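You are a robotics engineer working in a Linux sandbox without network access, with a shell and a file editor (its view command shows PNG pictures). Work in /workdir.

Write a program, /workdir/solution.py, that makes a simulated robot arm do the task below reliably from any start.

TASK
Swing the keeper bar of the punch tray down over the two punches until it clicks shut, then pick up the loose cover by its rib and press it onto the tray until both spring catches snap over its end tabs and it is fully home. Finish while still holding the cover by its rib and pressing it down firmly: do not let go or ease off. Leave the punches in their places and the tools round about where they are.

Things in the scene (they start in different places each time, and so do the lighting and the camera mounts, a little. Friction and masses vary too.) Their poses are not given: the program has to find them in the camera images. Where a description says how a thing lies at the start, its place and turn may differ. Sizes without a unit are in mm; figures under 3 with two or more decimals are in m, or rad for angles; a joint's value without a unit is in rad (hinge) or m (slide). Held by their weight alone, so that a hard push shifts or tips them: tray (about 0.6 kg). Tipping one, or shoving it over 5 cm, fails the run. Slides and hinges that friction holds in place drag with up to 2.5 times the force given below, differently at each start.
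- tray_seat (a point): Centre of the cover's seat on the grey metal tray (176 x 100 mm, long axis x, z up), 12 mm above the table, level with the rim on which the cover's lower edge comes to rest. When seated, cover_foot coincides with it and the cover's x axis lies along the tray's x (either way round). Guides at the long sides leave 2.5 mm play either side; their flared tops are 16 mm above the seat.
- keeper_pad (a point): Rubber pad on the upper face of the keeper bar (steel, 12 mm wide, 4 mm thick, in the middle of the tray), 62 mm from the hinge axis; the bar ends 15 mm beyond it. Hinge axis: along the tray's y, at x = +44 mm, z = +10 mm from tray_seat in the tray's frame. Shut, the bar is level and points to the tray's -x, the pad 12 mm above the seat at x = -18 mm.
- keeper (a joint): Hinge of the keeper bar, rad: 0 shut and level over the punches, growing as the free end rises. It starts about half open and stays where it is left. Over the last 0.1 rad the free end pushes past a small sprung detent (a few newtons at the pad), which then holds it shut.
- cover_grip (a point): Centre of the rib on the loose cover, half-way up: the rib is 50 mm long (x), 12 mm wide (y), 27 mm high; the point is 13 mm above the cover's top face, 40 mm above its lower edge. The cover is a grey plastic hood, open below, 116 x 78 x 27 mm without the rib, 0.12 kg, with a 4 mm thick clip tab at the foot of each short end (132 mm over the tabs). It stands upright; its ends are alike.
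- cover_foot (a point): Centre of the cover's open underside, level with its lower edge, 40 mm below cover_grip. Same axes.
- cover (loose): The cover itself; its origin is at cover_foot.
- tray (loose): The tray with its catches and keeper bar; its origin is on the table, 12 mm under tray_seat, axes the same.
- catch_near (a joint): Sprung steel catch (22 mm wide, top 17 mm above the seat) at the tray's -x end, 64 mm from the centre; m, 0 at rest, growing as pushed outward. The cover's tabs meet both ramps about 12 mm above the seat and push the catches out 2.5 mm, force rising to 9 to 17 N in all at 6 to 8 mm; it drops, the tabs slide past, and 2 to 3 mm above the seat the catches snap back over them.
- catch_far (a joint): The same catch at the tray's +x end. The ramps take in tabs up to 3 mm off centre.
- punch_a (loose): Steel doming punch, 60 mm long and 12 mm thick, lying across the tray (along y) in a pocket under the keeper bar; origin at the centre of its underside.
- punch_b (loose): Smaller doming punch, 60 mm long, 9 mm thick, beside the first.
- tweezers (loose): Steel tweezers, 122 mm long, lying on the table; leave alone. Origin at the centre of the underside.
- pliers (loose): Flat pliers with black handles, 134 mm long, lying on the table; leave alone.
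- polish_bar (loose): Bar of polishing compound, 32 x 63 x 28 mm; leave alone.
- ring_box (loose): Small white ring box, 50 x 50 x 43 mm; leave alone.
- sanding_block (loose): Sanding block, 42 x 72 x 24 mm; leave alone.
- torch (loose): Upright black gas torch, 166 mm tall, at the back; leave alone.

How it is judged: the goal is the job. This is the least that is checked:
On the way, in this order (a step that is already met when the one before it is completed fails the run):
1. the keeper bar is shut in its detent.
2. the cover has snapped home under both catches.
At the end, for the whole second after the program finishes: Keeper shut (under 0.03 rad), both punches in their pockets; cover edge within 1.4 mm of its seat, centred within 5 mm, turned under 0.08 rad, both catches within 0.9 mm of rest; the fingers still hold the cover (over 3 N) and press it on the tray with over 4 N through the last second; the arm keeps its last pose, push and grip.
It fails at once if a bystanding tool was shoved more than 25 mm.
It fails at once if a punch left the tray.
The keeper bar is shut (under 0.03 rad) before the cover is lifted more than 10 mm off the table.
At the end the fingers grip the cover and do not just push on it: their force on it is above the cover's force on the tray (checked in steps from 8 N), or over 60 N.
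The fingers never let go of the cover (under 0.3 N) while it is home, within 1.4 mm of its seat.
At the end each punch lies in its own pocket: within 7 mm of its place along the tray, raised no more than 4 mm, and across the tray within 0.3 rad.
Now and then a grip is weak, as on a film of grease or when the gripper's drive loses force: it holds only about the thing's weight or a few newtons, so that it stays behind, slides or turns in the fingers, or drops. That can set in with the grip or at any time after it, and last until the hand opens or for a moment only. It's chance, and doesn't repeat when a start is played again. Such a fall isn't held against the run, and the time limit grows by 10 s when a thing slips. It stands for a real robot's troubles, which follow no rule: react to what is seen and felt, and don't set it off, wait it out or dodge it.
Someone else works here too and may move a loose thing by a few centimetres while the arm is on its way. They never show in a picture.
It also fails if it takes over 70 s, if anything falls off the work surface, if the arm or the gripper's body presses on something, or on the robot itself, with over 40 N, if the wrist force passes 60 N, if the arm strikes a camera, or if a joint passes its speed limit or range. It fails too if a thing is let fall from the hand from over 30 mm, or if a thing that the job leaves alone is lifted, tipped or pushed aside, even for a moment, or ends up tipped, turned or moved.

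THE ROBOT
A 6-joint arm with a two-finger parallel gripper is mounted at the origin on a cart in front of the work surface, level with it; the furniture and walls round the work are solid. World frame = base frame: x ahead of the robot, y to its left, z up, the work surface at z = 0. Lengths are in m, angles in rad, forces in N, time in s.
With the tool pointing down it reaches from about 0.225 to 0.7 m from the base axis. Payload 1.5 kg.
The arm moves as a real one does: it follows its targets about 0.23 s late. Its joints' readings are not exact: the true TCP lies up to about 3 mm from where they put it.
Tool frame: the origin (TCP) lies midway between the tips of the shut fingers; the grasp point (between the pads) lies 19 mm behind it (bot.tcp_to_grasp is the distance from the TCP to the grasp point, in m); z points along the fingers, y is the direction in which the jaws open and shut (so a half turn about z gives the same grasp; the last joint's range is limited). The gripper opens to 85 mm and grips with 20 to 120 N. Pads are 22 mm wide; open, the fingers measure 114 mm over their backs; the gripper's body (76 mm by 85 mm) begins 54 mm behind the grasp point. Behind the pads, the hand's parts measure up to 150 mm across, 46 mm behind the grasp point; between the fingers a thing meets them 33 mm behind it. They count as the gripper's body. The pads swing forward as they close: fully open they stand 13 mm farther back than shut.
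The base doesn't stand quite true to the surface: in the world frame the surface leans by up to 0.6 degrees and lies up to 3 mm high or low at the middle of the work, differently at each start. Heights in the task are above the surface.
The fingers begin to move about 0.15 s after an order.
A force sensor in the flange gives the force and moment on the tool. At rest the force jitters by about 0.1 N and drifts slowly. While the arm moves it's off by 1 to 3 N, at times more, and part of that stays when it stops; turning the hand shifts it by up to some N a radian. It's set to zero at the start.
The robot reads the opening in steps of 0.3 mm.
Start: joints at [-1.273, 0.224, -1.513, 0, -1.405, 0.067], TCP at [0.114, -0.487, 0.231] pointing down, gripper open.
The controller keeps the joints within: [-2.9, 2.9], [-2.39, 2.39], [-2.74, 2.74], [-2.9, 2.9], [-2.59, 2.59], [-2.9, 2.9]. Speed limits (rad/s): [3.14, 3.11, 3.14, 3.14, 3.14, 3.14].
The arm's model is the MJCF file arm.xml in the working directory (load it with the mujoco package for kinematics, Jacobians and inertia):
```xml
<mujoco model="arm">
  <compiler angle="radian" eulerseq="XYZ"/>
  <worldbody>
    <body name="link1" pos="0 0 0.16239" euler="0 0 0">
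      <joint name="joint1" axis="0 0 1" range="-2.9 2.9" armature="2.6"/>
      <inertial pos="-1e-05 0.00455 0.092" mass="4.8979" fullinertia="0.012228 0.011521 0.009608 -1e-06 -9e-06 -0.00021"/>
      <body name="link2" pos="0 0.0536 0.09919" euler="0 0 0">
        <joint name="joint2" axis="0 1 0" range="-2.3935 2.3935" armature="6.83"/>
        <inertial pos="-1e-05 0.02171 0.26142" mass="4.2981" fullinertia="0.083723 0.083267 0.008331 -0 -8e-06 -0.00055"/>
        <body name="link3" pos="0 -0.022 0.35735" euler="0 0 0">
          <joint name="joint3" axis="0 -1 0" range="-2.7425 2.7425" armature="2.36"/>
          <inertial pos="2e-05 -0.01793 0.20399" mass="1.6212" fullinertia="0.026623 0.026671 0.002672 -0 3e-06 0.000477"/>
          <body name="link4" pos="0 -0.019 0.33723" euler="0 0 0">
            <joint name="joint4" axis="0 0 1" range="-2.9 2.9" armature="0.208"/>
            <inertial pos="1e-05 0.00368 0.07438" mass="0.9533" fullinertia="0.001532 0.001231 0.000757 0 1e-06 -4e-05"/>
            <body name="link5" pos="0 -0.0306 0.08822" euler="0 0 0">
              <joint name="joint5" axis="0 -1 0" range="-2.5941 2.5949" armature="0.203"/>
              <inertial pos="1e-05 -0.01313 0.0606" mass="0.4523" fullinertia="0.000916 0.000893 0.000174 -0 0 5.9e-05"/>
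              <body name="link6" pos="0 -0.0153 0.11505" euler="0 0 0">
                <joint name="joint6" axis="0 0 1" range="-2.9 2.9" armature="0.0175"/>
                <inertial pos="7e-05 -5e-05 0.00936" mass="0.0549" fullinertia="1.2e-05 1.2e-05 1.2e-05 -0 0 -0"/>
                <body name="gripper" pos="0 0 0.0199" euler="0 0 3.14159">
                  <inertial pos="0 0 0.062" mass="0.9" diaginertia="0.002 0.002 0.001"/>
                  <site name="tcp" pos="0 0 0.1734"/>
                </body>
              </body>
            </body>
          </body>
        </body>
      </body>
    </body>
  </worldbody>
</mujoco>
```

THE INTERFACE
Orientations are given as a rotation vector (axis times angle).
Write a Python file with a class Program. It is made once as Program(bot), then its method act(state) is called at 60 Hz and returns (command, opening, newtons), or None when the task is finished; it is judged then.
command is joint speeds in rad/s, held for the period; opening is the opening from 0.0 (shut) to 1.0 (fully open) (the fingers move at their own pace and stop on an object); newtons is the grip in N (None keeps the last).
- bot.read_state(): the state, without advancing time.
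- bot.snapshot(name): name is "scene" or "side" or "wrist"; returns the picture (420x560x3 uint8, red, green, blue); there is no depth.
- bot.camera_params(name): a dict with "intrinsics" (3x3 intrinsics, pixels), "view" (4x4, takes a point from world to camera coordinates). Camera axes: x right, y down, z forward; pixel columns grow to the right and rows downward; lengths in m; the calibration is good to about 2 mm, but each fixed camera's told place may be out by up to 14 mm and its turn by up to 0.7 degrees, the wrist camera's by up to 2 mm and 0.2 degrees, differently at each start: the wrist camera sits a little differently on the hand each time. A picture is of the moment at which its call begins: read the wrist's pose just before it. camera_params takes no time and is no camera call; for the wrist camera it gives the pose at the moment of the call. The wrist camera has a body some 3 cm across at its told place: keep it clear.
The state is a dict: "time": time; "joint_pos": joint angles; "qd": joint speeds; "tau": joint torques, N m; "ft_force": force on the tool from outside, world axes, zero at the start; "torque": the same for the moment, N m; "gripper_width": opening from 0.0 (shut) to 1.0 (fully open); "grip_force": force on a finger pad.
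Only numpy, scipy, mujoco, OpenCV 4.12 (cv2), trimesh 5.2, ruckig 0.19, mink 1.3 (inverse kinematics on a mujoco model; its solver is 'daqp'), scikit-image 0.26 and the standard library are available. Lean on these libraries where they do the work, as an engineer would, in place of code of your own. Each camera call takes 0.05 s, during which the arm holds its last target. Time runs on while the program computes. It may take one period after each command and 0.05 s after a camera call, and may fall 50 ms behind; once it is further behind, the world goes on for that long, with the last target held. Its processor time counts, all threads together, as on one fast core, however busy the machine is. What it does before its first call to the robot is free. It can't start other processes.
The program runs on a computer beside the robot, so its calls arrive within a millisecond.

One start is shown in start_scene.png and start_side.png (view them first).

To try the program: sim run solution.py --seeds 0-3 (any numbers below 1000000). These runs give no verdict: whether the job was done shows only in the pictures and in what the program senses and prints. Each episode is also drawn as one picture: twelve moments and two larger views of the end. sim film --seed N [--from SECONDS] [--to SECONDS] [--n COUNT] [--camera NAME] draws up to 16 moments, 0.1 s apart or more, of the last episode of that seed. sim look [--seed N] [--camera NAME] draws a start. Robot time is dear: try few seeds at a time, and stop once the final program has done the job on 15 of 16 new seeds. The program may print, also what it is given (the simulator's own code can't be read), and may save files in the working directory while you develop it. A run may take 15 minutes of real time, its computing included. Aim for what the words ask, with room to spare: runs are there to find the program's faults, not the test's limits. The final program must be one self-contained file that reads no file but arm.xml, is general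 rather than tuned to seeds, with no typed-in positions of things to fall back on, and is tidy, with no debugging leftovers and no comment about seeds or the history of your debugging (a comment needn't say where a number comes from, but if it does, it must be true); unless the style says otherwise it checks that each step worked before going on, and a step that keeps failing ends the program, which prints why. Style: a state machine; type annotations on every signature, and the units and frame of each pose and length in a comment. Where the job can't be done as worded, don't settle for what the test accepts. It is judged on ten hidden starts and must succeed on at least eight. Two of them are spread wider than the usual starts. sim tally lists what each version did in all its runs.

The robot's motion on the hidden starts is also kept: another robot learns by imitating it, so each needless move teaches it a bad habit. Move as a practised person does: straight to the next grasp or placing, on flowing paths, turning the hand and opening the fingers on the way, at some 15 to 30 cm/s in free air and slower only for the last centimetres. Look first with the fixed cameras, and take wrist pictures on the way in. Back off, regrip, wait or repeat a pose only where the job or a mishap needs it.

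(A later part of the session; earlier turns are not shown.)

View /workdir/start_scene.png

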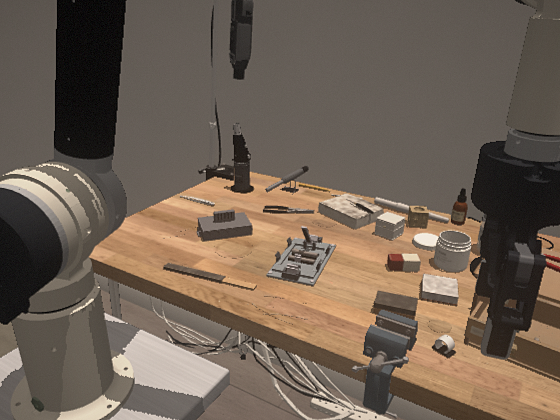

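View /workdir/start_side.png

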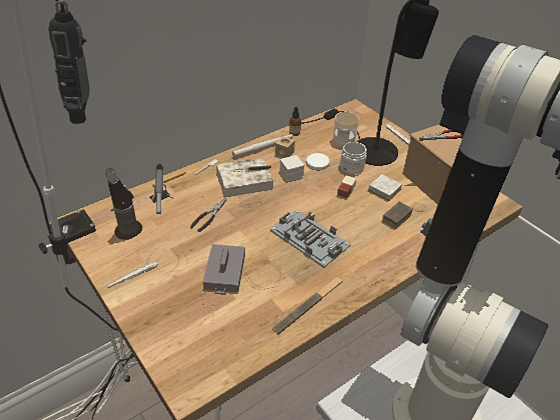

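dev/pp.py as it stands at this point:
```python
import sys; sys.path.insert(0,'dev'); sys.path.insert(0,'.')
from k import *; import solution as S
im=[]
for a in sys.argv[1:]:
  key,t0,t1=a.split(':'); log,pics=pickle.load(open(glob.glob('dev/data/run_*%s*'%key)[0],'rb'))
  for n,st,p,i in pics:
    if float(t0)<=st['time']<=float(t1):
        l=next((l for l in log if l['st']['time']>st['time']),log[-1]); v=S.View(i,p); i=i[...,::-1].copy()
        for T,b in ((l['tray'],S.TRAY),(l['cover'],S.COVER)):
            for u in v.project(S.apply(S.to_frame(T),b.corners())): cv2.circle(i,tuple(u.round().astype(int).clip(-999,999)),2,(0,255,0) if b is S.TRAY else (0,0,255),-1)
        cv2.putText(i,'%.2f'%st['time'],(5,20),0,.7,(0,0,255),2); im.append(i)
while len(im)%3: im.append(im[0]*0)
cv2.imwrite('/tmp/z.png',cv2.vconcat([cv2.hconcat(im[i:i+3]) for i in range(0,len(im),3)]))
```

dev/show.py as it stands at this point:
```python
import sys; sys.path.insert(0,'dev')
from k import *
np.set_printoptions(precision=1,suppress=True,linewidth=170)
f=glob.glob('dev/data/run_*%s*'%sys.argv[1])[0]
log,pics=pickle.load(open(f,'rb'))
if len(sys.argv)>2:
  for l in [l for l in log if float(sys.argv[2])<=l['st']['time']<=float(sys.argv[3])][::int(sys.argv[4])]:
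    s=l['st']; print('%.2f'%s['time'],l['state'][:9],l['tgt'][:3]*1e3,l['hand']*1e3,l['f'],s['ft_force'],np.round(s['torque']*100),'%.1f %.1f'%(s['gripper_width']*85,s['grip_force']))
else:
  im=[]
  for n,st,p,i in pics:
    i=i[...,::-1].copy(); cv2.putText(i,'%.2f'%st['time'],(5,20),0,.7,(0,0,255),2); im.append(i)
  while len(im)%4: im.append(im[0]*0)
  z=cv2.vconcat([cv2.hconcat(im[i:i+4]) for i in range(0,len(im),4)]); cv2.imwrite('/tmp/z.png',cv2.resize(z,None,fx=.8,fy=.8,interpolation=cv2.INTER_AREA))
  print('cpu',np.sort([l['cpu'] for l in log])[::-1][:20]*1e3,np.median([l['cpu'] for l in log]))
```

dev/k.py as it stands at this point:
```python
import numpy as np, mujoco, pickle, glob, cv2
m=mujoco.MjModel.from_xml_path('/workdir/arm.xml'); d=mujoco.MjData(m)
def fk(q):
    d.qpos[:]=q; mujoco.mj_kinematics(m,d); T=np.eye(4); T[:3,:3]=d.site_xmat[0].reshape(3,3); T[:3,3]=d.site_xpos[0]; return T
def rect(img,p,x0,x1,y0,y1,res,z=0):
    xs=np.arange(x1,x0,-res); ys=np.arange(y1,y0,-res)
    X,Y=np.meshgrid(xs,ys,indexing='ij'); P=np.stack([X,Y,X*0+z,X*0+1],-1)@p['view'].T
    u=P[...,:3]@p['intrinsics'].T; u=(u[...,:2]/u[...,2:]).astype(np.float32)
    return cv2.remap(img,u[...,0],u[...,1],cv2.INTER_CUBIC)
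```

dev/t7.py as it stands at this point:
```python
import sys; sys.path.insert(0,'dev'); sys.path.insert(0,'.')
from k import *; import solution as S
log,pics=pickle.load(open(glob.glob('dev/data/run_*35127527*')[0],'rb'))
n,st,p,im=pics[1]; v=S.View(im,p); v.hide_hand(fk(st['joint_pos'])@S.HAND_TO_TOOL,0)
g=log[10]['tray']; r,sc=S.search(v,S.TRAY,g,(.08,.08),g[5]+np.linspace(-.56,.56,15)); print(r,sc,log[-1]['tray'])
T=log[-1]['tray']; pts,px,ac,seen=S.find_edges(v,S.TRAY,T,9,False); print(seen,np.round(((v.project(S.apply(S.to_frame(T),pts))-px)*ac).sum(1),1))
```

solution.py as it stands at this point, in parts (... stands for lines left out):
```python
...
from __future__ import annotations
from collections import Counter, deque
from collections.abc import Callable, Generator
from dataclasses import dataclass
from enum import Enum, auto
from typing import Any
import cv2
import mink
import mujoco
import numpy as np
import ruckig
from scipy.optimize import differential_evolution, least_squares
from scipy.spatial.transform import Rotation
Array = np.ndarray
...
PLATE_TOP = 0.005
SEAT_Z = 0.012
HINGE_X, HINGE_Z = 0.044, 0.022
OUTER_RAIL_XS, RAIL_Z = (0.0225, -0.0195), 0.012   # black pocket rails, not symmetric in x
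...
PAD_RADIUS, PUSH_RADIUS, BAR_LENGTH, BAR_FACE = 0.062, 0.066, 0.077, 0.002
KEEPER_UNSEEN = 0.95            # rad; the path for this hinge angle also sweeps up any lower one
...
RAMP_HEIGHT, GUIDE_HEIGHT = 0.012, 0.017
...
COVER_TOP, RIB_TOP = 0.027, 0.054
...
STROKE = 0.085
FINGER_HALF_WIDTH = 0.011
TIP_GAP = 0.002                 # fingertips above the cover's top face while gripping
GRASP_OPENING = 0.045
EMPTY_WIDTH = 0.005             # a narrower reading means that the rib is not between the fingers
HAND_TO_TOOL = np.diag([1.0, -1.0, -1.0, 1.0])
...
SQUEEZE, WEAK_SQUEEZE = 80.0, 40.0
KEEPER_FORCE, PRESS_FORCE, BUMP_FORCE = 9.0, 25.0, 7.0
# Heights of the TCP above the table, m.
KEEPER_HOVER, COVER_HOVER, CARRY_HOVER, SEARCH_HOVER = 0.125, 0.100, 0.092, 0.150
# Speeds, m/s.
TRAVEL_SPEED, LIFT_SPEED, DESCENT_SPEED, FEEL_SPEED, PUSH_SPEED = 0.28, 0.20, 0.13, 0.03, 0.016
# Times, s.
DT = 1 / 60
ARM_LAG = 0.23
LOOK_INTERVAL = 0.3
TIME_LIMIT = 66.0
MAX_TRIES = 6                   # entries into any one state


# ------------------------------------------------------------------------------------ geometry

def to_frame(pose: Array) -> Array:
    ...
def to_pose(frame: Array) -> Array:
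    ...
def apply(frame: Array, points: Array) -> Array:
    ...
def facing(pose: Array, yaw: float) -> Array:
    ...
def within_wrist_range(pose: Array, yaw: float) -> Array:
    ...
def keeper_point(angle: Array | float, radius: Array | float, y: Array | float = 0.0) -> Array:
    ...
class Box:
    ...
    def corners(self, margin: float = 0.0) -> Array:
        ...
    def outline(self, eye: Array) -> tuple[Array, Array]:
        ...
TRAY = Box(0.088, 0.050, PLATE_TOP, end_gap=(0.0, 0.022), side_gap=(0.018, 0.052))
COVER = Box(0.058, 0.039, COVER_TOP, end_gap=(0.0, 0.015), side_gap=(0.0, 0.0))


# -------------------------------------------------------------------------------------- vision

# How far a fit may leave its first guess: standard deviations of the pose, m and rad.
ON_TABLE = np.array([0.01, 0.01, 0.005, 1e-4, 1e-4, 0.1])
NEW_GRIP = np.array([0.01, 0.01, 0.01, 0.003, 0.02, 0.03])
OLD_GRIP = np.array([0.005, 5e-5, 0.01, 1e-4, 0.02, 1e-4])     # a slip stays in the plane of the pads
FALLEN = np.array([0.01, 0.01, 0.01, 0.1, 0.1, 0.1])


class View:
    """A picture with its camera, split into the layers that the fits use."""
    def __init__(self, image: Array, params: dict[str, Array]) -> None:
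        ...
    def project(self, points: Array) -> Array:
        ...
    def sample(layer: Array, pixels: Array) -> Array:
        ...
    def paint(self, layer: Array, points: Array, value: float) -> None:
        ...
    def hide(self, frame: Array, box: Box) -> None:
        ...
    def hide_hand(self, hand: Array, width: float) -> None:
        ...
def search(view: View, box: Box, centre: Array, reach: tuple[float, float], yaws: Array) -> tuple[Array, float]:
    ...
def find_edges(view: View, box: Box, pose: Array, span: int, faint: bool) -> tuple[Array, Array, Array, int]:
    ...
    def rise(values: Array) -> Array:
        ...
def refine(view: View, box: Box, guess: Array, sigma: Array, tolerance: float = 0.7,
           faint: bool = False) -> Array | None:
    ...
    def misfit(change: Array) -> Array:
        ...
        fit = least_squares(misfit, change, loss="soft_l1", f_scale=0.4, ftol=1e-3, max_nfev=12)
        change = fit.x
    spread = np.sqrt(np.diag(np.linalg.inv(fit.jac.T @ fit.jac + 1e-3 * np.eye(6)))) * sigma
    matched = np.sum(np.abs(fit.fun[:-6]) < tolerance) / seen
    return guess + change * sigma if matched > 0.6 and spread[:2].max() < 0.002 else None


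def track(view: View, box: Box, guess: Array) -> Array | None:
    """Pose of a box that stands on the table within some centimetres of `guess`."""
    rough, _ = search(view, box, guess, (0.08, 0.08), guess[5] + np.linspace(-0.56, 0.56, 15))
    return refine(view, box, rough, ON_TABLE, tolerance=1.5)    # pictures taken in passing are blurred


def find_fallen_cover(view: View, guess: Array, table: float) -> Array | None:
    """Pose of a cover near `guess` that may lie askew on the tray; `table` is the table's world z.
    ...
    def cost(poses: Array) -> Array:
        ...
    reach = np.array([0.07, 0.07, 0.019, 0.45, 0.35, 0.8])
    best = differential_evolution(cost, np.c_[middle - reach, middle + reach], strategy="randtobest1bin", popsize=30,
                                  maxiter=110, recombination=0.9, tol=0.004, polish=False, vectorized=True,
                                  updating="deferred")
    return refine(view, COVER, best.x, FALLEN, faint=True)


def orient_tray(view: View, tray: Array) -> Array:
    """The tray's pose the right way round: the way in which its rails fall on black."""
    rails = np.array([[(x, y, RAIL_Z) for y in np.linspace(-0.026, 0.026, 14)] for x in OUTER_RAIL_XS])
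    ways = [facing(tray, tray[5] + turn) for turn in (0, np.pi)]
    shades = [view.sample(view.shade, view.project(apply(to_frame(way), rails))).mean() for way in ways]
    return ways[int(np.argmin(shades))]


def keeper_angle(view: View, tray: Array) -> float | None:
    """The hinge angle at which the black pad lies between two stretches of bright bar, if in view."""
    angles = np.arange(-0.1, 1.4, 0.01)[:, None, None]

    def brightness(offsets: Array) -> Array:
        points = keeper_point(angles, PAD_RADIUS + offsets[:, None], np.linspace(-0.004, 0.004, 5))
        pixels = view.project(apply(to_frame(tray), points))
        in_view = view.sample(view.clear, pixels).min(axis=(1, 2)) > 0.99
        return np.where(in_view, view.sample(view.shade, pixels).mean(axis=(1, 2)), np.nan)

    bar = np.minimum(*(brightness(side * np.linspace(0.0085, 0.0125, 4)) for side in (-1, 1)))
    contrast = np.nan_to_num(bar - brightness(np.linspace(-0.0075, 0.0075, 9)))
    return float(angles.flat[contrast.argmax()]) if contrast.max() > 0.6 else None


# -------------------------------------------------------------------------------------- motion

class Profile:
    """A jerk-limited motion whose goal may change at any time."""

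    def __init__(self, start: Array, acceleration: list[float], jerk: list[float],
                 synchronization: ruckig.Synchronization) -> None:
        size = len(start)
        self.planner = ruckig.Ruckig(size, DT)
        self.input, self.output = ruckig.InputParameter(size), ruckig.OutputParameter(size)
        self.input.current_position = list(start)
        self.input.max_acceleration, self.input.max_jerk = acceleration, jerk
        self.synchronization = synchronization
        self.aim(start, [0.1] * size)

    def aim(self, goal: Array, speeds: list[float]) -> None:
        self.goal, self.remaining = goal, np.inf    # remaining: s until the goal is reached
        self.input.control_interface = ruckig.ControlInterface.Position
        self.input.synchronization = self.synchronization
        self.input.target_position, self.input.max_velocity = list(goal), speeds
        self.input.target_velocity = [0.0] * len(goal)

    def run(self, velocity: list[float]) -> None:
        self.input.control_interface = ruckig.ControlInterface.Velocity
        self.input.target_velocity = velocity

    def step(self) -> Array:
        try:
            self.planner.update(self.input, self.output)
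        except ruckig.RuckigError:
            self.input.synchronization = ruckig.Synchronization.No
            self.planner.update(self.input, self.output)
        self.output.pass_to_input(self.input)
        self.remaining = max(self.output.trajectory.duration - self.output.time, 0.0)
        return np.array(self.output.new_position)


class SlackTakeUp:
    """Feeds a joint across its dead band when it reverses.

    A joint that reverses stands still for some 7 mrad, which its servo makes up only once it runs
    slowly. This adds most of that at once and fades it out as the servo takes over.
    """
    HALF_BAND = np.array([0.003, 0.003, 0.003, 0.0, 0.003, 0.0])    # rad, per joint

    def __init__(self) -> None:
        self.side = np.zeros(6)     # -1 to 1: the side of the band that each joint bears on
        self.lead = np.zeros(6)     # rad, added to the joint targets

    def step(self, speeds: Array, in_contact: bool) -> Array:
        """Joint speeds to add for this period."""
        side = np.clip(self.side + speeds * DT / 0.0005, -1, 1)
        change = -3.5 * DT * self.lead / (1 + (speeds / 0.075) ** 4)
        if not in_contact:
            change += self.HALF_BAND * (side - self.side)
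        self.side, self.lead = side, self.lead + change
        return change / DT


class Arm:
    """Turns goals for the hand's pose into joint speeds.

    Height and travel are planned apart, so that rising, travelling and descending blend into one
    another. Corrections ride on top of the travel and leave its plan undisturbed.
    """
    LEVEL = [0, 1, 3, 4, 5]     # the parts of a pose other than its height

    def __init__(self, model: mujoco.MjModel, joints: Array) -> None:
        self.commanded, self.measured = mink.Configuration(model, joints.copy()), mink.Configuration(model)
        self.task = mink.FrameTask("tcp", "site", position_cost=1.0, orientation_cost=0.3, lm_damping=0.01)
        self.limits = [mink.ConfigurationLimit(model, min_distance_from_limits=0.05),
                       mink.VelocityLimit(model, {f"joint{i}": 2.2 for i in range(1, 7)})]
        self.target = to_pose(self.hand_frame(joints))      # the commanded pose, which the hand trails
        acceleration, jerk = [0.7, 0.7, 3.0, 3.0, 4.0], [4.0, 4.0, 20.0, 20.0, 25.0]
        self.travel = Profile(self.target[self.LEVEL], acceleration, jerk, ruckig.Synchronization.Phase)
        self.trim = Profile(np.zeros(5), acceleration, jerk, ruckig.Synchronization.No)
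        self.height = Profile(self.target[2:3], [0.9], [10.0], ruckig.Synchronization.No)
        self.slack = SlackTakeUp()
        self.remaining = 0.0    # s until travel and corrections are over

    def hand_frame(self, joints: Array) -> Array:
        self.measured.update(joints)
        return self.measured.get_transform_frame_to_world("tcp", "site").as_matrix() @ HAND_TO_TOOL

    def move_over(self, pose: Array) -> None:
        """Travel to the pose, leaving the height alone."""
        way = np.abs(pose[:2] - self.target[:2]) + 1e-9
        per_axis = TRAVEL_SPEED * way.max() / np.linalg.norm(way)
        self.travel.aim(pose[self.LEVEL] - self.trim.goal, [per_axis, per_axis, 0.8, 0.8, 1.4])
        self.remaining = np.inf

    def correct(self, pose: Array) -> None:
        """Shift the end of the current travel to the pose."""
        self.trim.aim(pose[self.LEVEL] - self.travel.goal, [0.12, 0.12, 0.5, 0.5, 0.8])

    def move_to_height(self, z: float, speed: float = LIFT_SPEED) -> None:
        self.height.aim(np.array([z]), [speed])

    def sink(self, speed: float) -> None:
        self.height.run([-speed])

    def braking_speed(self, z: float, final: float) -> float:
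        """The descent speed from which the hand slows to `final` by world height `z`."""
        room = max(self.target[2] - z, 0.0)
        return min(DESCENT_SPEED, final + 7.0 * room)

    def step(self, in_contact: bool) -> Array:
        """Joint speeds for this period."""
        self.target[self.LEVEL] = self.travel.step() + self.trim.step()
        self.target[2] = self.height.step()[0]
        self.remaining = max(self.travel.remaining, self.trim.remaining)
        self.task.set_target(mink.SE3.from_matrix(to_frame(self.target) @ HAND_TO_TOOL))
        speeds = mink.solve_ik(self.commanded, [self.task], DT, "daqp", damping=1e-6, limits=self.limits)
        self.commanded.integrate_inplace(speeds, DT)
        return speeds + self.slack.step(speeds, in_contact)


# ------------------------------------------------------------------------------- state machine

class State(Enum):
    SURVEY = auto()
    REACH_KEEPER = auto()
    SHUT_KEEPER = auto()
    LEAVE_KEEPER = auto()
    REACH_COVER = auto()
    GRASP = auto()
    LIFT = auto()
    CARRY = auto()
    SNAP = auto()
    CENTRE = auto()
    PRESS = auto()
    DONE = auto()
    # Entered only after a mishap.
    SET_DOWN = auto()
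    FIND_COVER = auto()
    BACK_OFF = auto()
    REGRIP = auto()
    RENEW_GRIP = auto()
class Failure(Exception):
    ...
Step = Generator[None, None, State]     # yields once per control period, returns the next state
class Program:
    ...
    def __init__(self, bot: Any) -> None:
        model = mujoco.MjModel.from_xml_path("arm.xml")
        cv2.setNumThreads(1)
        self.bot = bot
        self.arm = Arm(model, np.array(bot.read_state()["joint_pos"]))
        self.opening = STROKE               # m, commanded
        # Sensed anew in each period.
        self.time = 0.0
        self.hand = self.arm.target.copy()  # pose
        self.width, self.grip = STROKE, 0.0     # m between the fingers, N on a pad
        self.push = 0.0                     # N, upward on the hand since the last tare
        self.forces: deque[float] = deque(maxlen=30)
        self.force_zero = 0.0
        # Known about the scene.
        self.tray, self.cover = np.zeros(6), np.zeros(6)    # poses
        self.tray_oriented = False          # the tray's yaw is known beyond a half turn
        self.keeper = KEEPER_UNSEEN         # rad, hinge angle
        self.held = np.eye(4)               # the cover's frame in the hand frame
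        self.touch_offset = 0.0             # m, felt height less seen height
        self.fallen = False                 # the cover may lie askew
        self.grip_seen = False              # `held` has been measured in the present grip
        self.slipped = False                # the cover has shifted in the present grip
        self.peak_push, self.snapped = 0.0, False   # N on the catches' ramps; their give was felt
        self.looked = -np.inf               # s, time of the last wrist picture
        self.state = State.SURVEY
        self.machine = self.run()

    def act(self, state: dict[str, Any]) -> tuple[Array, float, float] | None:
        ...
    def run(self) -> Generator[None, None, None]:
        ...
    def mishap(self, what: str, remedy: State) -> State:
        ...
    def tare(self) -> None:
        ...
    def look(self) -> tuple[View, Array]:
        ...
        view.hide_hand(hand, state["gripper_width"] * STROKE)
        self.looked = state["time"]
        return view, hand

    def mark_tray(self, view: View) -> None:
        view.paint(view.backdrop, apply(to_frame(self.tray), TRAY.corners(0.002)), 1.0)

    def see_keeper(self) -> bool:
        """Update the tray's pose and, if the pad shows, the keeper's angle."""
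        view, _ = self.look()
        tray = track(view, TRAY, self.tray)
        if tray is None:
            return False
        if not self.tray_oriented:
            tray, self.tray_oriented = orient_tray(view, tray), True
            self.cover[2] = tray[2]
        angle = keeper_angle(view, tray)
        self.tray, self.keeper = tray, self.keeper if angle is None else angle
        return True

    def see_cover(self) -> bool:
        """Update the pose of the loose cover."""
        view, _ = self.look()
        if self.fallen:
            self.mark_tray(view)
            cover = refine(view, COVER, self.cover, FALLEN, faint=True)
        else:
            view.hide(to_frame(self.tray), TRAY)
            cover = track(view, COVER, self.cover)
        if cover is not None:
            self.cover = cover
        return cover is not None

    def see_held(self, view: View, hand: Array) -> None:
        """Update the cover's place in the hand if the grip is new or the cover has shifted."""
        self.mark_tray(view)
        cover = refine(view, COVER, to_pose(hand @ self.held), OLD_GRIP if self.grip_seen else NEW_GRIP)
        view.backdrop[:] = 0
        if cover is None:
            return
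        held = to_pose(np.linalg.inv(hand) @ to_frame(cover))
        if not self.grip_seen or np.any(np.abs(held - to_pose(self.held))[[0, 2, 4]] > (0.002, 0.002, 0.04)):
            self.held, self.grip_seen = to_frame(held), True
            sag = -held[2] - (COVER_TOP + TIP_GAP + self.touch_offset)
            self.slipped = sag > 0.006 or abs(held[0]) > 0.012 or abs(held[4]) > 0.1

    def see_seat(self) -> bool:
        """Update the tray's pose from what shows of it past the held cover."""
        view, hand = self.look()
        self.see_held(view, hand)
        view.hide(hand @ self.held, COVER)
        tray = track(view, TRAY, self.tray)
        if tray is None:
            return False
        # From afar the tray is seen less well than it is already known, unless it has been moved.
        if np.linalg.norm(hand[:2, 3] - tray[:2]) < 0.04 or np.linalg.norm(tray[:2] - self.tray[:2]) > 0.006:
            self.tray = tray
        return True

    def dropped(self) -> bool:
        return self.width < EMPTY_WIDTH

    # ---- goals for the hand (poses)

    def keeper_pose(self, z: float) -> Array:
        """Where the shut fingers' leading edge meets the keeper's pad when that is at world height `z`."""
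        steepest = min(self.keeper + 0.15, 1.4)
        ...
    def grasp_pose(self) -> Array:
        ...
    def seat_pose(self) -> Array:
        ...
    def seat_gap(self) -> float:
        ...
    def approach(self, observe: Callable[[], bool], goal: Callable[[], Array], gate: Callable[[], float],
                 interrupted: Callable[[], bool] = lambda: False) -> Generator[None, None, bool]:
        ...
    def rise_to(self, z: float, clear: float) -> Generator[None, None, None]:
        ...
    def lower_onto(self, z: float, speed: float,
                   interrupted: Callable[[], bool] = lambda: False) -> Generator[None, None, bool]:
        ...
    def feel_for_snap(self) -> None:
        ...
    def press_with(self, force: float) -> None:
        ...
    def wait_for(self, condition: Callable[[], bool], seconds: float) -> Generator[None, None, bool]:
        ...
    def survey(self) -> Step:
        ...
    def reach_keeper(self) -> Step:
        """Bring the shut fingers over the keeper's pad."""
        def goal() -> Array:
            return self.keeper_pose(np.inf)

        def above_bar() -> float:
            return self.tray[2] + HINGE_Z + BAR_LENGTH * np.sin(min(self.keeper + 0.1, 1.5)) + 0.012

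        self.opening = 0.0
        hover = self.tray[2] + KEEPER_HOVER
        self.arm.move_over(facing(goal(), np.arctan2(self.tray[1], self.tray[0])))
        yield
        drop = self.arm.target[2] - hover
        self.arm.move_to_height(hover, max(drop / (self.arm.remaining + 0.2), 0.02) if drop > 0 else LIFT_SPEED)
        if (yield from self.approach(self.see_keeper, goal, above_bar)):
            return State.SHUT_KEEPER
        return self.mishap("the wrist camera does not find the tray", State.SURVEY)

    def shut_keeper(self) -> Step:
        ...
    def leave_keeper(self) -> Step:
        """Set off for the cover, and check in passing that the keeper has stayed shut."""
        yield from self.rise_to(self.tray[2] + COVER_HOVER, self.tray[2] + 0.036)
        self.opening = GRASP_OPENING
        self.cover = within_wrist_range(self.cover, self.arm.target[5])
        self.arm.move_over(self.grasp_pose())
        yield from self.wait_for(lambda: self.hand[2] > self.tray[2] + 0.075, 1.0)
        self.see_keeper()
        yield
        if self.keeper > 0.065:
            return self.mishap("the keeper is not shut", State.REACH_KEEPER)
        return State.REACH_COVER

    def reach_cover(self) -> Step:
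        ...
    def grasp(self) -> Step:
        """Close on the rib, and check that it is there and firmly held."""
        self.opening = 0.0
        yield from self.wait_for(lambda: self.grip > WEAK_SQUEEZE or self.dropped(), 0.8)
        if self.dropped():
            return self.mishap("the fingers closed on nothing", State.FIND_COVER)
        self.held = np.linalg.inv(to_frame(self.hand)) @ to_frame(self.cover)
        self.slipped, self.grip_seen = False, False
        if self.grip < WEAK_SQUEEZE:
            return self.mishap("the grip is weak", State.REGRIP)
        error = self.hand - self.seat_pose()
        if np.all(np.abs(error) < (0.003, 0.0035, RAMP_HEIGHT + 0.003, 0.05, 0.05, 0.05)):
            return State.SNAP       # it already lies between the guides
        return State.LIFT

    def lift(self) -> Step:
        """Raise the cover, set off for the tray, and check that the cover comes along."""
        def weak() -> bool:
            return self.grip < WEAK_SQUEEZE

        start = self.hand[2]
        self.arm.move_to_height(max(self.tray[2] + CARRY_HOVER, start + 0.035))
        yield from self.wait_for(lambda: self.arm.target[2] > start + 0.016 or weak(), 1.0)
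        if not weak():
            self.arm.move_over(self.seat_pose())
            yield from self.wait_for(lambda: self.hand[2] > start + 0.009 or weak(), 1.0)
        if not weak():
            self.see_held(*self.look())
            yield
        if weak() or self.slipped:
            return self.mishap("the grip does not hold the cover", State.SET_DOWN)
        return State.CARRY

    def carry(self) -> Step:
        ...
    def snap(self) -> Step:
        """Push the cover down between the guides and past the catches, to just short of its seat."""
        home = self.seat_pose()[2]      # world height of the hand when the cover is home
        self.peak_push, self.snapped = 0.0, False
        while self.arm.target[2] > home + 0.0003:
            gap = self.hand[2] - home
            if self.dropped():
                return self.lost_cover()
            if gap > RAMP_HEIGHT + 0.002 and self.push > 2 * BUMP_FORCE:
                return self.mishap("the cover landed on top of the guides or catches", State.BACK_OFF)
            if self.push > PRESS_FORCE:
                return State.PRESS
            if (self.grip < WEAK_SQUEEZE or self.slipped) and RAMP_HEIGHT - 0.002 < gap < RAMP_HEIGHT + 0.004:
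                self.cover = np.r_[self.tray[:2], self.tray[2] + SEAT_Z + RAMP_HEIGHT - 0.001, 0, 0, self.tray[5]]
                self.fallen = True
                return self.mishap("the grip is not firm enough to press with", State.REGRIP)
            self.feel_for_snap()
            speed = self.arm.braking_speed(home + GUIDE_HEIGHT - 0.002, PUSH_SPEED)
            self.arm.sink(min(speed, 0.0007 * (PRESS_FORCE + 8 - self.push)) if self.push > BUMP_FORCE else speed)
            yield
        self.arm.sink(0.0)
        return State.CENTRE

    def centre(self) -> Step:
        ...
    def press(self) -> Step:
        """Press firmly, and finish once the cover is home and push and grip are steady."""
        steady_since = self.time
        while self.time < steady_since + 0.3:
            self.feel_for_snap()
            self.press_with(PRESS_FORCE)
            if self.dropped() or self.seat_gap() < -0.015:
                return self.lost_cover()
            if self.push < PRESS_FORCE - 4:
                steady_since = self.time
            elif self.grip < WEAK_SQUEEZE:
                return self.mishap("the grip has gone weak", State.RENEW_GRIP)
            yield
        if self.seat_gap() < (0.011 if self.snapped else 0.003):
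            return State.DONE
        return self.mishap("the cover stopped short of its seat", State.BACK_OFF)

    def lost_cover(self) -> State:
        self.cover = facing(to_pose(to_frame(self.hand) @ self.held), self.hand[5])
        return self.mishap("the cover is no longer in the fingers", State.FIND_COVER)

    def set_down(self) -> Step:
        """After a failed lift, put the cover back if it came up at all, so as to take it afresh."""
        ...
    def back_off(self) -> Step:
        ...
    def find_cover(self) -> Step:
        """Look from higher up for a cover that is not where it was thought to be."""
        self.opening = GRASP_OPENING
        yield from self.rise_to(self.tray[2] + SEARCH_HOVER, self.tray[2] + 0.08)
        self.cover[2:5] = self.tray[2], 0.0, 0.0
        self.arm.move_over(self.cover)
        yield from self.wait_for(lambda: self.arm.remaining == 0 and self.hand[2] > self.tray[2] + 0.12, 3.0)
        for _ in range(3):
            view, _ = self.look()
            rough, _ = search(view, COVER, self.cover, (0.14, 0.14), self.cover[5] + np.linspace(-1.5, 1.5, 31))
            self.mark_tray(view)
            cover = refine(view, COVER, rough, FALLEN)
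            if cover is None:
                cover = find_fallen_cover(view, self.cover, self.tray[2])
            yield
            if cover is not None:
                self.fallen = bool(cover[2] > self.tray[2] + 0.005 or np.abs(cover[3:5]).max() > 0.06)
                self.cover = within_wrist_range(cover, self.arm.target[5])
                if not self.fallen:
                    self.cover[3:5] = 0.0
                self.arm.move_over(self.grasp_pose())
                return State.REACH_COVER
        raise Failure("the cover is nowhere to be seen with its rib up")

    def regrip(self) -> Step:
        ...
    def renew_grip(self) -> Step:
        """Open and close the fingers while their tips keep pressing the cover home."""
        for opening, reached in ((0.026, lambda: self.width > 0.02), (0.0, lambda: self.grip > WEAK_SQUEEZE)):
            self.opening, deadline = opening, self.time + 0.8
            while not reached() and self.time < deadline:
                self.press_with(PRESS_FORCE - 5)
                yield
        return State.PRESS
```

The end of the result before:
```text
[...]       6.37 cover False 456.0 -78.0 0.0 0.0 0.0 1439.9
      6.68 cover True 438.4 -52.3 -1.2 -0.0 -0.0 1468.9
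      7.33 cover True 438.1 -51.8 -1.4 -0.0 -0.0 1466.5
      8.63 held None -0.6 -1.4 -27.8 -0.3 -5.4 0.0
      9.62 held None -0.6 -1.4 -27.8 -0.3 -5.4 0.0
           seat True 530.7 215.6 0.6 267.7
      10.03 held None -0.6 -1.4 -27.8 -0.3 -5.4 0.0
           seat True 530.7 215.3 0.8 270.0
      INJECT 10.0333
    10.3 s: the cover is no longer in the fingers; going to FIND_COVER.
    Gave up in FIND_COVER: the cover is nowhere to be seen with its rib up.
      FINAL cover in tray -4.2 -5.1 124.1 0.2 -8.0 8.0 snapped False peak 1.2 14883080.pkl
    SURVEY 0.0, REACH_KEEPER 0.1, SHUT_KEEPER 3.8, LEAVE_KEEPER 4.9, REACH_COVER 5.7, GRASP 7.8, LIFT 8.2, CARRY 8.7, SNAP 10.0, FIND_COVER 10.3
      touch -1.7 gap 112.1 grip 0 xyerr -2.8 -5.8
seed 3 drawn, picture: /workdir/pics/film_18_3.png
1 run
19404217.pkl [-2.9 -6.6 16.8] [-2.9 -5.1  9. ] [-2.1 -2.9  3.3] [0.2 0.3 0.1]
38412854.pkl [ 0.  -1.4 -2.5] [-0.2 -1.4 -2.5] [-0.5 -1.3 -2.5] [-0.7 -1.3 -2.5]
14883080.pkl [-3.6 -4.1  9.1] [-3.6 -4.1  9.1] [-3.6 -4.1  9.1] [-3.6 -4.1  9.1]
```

```bash
cd /workdir; python dev/pp.py 19404217:3:3.7 19404217:5:6.1 19404217:10.5:11.5 19404217:13:13.7 38412854:9:10.9 14883080:10.5:11.5; python dev/show.py 19404217 17.0 18.5 5
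```

View /tmp/z.png

```text
17.00 CARRY [415.7 167.5  90. ] [413.1 137.1  75.9  65.7 -59.  185.9] [-2.3] [ 3.3  1.  -1.7] [-11.   5.   1.] 10.6 78.0
17.13 CARRY [416.  183.5  90. ] [414.1 151.7  83.9  55.6 -49.7 100.2] [-1.6] [ 3.8  1.  -1.3] [-5.  5. -0.] 10.6 78.0
17.22 CARRY [416.2 198.   89. ] [414.4 162.2  85.7  49.4 -42.8  43.1] [-1.5] [ 2.5  0.1 -0.6] [-4.  4.  0.] 10.6 78.0
17.30 CARRY [416.5 208.8  83. ] [414.2 173.1  86.1  42.1 -34.2 -22.6] [-1.2] [ 2.4  0.4 -1. ] [-5.  6. -0.] 10.6 77.9
17.38 CARRY [416.8 214.9  72.7] [414.7 185.4  85.5  35.  -26.4 -92. ] [-1.3] [ 1.8  1.2 -1.1] [-2.  5. -0.] 10.6 78.0
17.52 SNAP [417.  216.9  61.9] [ 416.1  202.6   78.5   24.4  -15.4 -185. ] [0.6] [ 3.9  1.7 -0.8] [5. 1. 0.] 10.6 78.0
17.60 SNAP [416.5 217.9  53.7] [ 415.3  208.5   71.2   14.7   -5.6 -221.7] [0.3] [ 3.7  1.9 -1. ] [ 5.  1. -0.] 10.6 78.0
17.68 SNAP [416.1 219.   50.6] [ 413.7  211.    63.5    5.     3.3 -245.2] [-0.] [ 3.7 -0.6 -0.6] [1. 1. 1.] 10.6 78.0
17.77 SNAP [416.1 219.   49.3] [ 413.2  212.8   56.1    0.2    5.8 -260.4] [0.8] [ 3.3  0.3 -0.4] [1. 1. 0.] 10.6 78.0
17.85 SNAP [416.1 219.   47.9] [ 413.5  214.7   51.4   -1.9    5.7 -268.4] [0.1] [ 2.1  0.5 -1. ] [1. 1. 1.] 10.6 78.0
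17.93 SNAP [416.1 219.   46.6] [ 414.2  216.4   49.1   -1.7    4.1 -272.1] [0.8] [1.8 0.6 0.1] [ 2. 14. -0.] 10.6 78.1
18.02 SNAP [416.1 219.   45.3] [ 414.8  217.5   48.1   -1.6    2.8 -273.5] [4.5] [ 0.9 -0.3  3.5] [-16.  36.  -2.] 10.6 78.7
18.10 SNAP [416.1 219.   43.9] [ 415.5  218.3   47.3   -0.5    1.2 -274.2] [7.] [-0.2 -0.3  6.2] [-21.  40.  -1.] 10.6 79.1
18.18 SNAP [416.1 219.   42.6] [ 415.8  218.9   46.4    0.3    0.5 -274.3] [7.1] [0.  0.  6.1] [-4. 55.  1.] 10.6 79.1
18.27 SNAP [416.1 219.   41.3] [ 416.1  219.1   45.3    0.6    0.2 -274.4] [4.9] [0.5 0.5 4.1] [ 4. 68.  1.] 10.6 78.9
18.35 SNAP [416.1 219.   39.9] [ 416.5  219.4   44.2    1.2   -0.4 -274.9] [6.4] [0.5 0.2 5.4] [ 1. 74.  3.] 10.6 79.0
18.43 SNAP [416.1 219.   38.6] [ 416.9  219.7   43.1    2.    -1.1 -274.9] [3.6] [-0.   0.4  1.9] [-1. 48. -0.] 10.6 78.6
```

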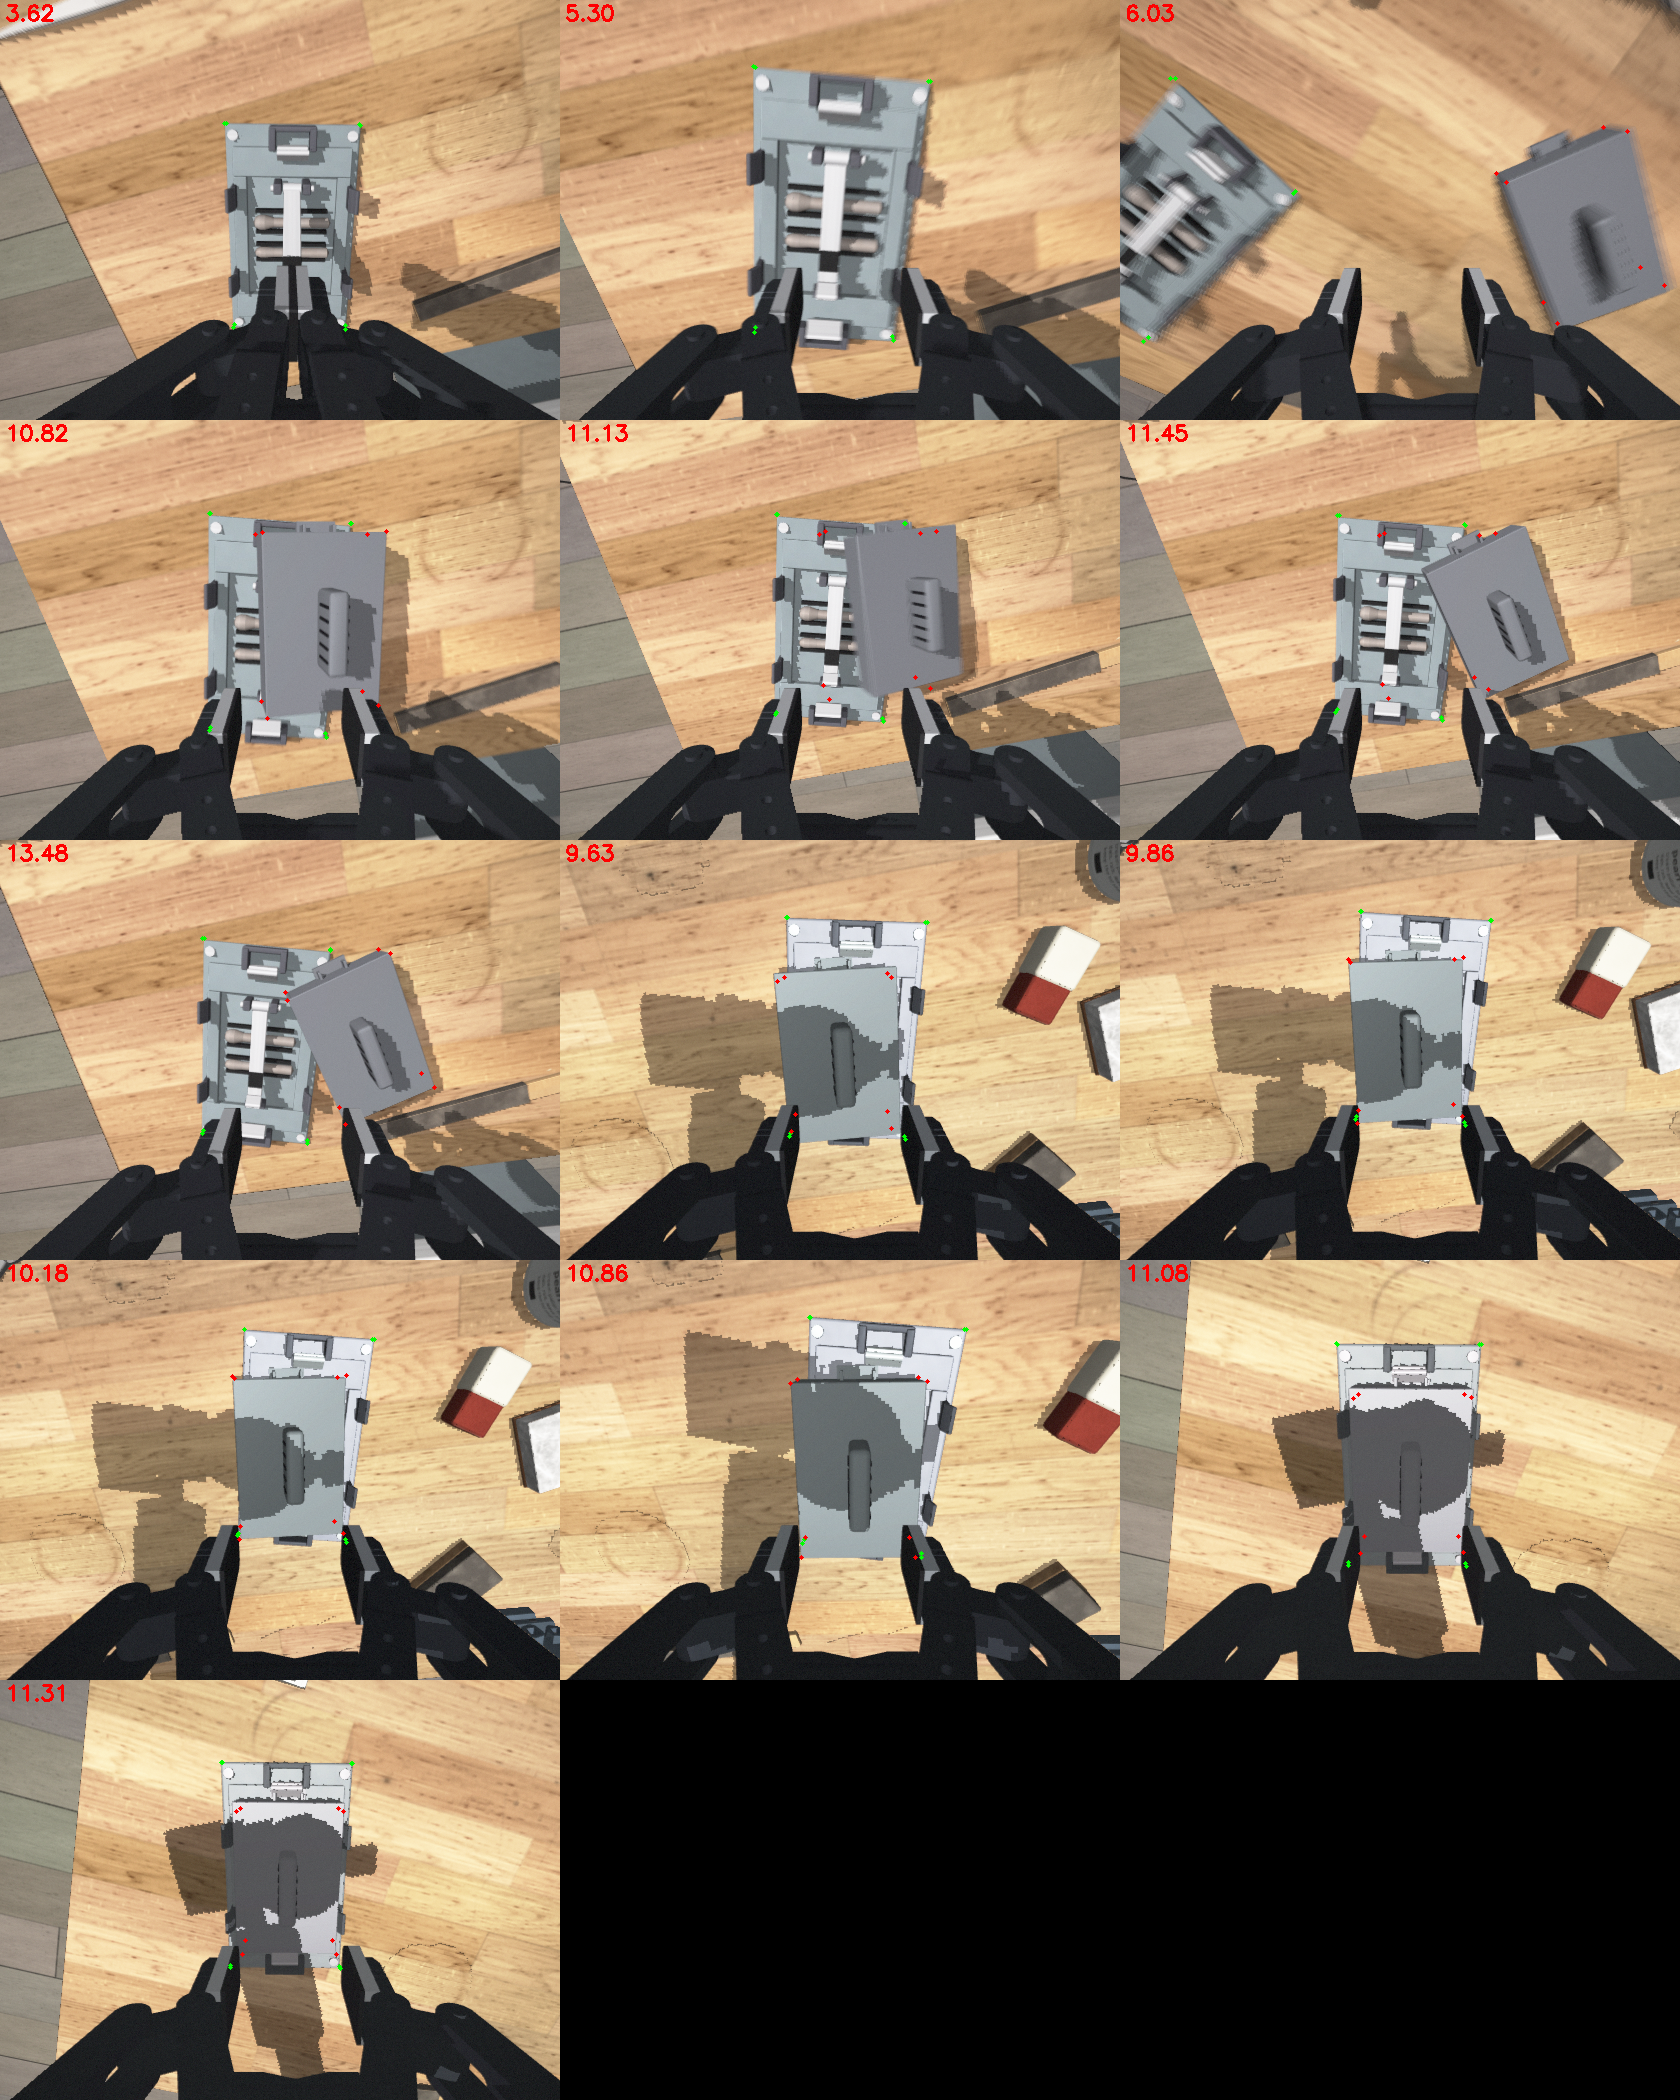

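```bash
cd /workdir; python - <<'E'
exec(open('dev/ed.py').read())
block("def orient_tray(","def keeper_angle(",'''def rail_contrast(view: View, tray: Array) -> float:
    """How much darker the outer pocket rails are than the plate beside them, as a log ratio."""
    def shade(shift: float) -> float:
        points = [[(x + np.sign(x) * shift, y, RAIL_Z) for y in np.linspace(-0.026, 0.026, 14)] for x in OUTER_RAIL_XS]
        return float(np.median(view.sample(view.shade, view.project(apply(to_frame(tray), np.array(points))))))

    return shade(0.005) - shade(0.0)


def orient_tray(view: View, tray: Array) -> Array:
    """The tray's pose the right way round: the way in which its rails fall on black."""
    return max((facing(tray, tray[5] + turn) for turn in (0, np.pi)), key=lambda way: rail_contrast(view, way))


''')
rep('''def track(view: View, box: Box, guess: Array) -> Array | None:
    """Pose of a box that stands on the table within some centimetres of `guess`."""
''','''def track(view: View, box: Box, guess: Array, sigma: Array = ON_TABLE) -> Array | None:
    """Pose of a box that stands on the table within some centimetres of `guess`."""
''')
rep("rough, ON_TABLE, tolerance=1.5) ","rough, sigma, tolerance=1.5) ")
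rep("NEW_GRIP = ","AT_KNOWN_HEIGHT = np.array([0.01, 0.01, 1e-4, 1e-4, 1e-4, 0.1])\nNEW_GRIP = ")
block("    def see_keeper(","    def see_held(",'''    def near(self, pose: Array) -> bool:
        """Whether the hand is nearly over the pose, and so slow enough for sharp pictures."""
        return bool(np.linalg.norm(self.hand[:2] - pose[:2]) < 0.045)

    def see_tray(self) -> bool:
        """Update the tray's pose and, if the pad shows, the keeper's angle."""
        view, _ = self.look()
        tray = track(view, TRAY, self.tray)
        if tray is None:
            return False
        if not self.tray_oriented:
            tray, self.tray_oriented = orient_tray(view, tray), True
        angle = keeper_angle(view, tray)
        self.tray, self.keeper = tray, self.keeper if angle is None else angle
        return True

    def see_keeper_open(self) -> bool:
        """Whether a picture shows the keeper raised; if so, note its angle."""
        view, _ = self.look()
        tray = track(view, TRAY, self.tray)
        angle = None if tray is None else keeper_angle(view, tray)
        if angle is None or angle < 0.065:
            return False
        self.keeper = angle
        return True

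    def see_cover(self) -> bool:
        """Update the pose of the loose cover."""
        view, _ = self.look()
        if self.in_guides(self.cover):
            return rail_contrast(view, self.tray) < 0.3
        if self.fallen:
            self.mark_tray(view)
            cover = refine(view, COVER, self.cover, FALLEN, tolerance=1.0, faint=True)
        else:
            view.hide(to_frame(self.tray), TRAY)
            cover = track(view, COVER, self.cover, ON_TABLE if self.near(self.cover) else AT_KNOWN_HEIGHT)
        if cover is not None:
            self.cover = cover
        return cover is not None

    def seek_cover(self) -> Array | None:
        """Pose of a cover that may have fallen on the table, on the tray or between its guides."""
        view, _ = self.look()
        rough, _ = search(view, COVER, self.cover, (0.14, 0.14), self.cover[5] + np.linspace(-1.5, 1.5, 31))
        self.mark_tray(view)
        cover = refine(view, COVER, rough, FALLEN)
        if cover is None:
            cover = find_fallen_cover(view, self.cover, self.tray[2])
        if cover is None:
            # Between the guides it hardly shows against the tray, but it hides the pockets.
            hidden = self.near(self.tray) and rail_contrast(view, self.tray) < 0.3
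            return self.ramp_pose() if hidden else None
        return self.ramp_pose() if self.in_guides(cover) else cover

''')
rep("if np.linalg.norm(hand[:2, 3] - tray[:2]) < 0.04 or","if self.near(tray) or")
rep('''    def dropped(self) -> bool:
        return self.width < EMPTY_WIDTH
''','''    def see_off_centre(self) -> float:
        """How far along the tray (m, tray x) the cover has to go to be centred; 0 if that does not show."""
        if not self.see_seat():
            return 0.0
        return float(to_frame(self.tray)[:3, 0] @ (self.seat_pose() - self.hand)[:3])

    def dropped(self) -> bool:
        return self.width < EMPTY_WIDTH

    def weak(self) -> bool:
        return self.grip < WEAK_SQUEEZE

    def ramp_pose(self) -> Array:
        """The pose of a cover that rests between the guides on the catches' ramps."""
        return np.r_[self.tray[:2], self.tray[2] + SEAT_Z + RAMP_HEIGHT, 0, 0, self.tray[5]]

    def in_guides(self, cover: Array) -> bool:
        error = facing(cover, self.tray[5]) - self.ramp_pose()
        return bool(np.linalg.norm(error[:2]) < 0.004 and abs(error[5]) < 0.06)
''')
rep("self.approach(self.see_keeper, goal, above_bar)):\n","self.approach(self.see_tray, goal, above_bar)):\n            self.cover[2] = self.tray[2]\n")
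rep('''        self.see_keeper()
        yield
        if self.keeper > 0.065:
''','''        if self.see_keeper_open():
''')
rep('''        if self.grip < WEAK_SQUEEZE:
            return self.mishap("the grip is weak", State.REGRIP)
        error = self.hand - self.seat_pose()
        if np.all(np.abs(error) < (0.003, 0.0035, RAMP_HEIGHT + 0.003, 0.05, 0.05, 0.05)):
            return State.SNAP       # it already lies between the guides
        return State.LIFT
''','''        if self.weak():
            return self.mishap("the grip is weak", State.REGRIP)
        return State.SNAP if self.in_guides(self.cover) else State.LIFT
''')
rep("lambda: self.grip > WEAK_SQUEEZE or self.dropped()","lambda: not self.weak() or self.dropped()")
rep('''        def weak() -> bool:
            return self.grip < WEAK_SQUEEZE

''','')
s=s.replace(" weak()"," self.weak()").replace("def self.weak","def weak")
block("            if (self.grip < WEAK_SQUEEZE or self.slipped)","    def lost_cover(",'''            if (self.weak() or self.slipped) and RAMP_HEIGHT - 0.002 < gap < RAMP_HEIGHT + 0.004:
                self.cover, self.fallen = self.ramp_pose(), True
                return self.mishap("the grip is not firm enough to press with", State.REGRIP)
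            self.feel_for_snap()
            if self.arm.remaining > 0:
                lined_up = self.time + 0.1
            if self.time < lined_up:
                speed = self.arm.braking_speed(home + GUIDE_HEIGHT + 0.002, 0.0)
            else:
                speed = self.arm.braking_speed(home + GUIDE_HEIGHT - 0.002, PUSH_SPEED)
            self.arm.sink(min(speed, 0.0007 * (PRESS_FORCE + 8 - self.push)) if self.push > BUMP_FORCE else speed)
            yield
        self.arm.sink(0.0)
        return State.CENTRE

    def centre(self) -> Step:
        """Centre the cover between the catches before bearing down on it.

        When one catch snaps before the other, the other's spring shoves the light tray along, and
        that catch comes to rest beside its tab instead of over it.
        """
        deadline = self.time + 0.35
        while self.time < deadline and self.seat_gap() > 0.001:
            self.feel_for_snap()
            yield
        offset = self.see_off_centre()
        if 0.0015 < abs(offset) < 0.008:
            self.arm.correct(self.arm.target + np.r_[offset * to_frame(self.tray)[:3, 0], 0, 0, 0])
            yield
            yield from self.wait_for(lambda: self.arm.remaining == 0, 1.0)
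        return State.PRESS

    def press(self) -> Step:
        """Press firmly, and finish once the cover is home and centred and push and grip are steady."""
        steady_since = self.time
        while self.time < steady_since + 0.3:
            self.feel_for_snap()
            self.press_with(PRESS_FORCE)
            if self.dropped() or self.seat_gap() < -0.015:
                return self.lost_cover()
            if self.push < PRESS_FORCE - 4:
                steady_since = self.time
            elif self.weak():
                return self.mishap("the grip has gone weak", State.RENEW_GRIP)
            yield
        self.arm.sink(0.0)
        if self.seat_gap() > (0.011 if self.snapped else 0.003):
            return self.mishap("the cover stopped short of its seat", State.BACK_OFF)
        if abs(self.see_off_centre()) > 0.0022:
            return self.mishap("the cover is off centre", State.CENTRE)
        yield
        return State.DONE if self.push > PRESS_FORCE - 5 and not self.weak() else State.PRESS

''')
rep("        self.peak_push, self.snapped = 0.0, False\n        while","        lined_up = self.time            # s, from when the cover may pass the guides' tops\n        self.peak_push, self.snapped = 0.0, False\n        while")
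block("            view, _ = self.look()\n            rough, _ = search(view, COVER, self.cover, (0.14, 0.14), self.cover[5] + np.linspace(-1.5, 1.5, 31))\n            self","            yield\n            if cover is not None:","            cover = self.seek_cover()\n")
rep("lambda: self.grip > WEAK_SQUEEZE)):","lambda: not self.weak())):")
rep("ARM_LAG = 0.23\n","")
save()
w=open('dev/wrap.txt').read().replace('see_keeper','see_tray')
w=w.replace("    def see_cover(s):","    def see_off_centre(s):\n        r=super().see_off_centre(); print('  %.2f off %.1f F %.0f'%(s.time,r*1e3,s.push)); return r\n    def see_cover(s):")
w=w.replace("r=super().see_held(*a); print('  %.2f held'%s.time,r,_f(to_pose(s.held))); return r","h=s.held; super().see_held(*a)\n        if s.held is not h: print('  %.2f held'%s.time,_f(to_pose(s.held)))")
w=w.replace("print('       seat'","print('  %.2f seat'%s.time")
open('dev/wrap.txt','w').write(w)
E
cat > dev/t8.py <<'E'
import sys; sys.path.insert(0,'dev'); sys.path.insert(0,'.')
from k import *; import solution as S
for f in sorted(glob.glob('dev/data/run_*'))[1:]:
    log,pics=pickle.load(open(f,'rb')); o=[]
    for n,st,p,im in pics[1:3]+pics[-1:]:
        v=S.View(im,p); v.hide_hand(fk(st['joint_pos'])@S.HAND_TO_TOOL,0); T=S.track(v,S.TRAY,log[-1]['tray'])
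        if T is not None: o.append('%.2f/%.2f'%(S.rail_contrast(v,T),S.rail_contrast(v,S.facing(T,T[5]+np.pi))))
    print(f[-12:],o)
E
python dev/t8.py
```

```text
Traceback (most recent call last):
  File "<stdin>", line 23, in <module>
  File "<string>", line 4, in rep
AssertionError: NEW_GRIP = 
Traceback (most recent call last):
  File "/workdir/dev/t8.py", line 7, in <module>
    if T is not None: o.append('%.2f/%.2f'%(S.rail_contrast(v,T),S.rail_contrast(v,S.facing(T,T[5]+np.pi))))
                                            ^^^^^^^^^^^^^^^
AttributeError: module 'solution' has no attribute 'rail_contrast'
```

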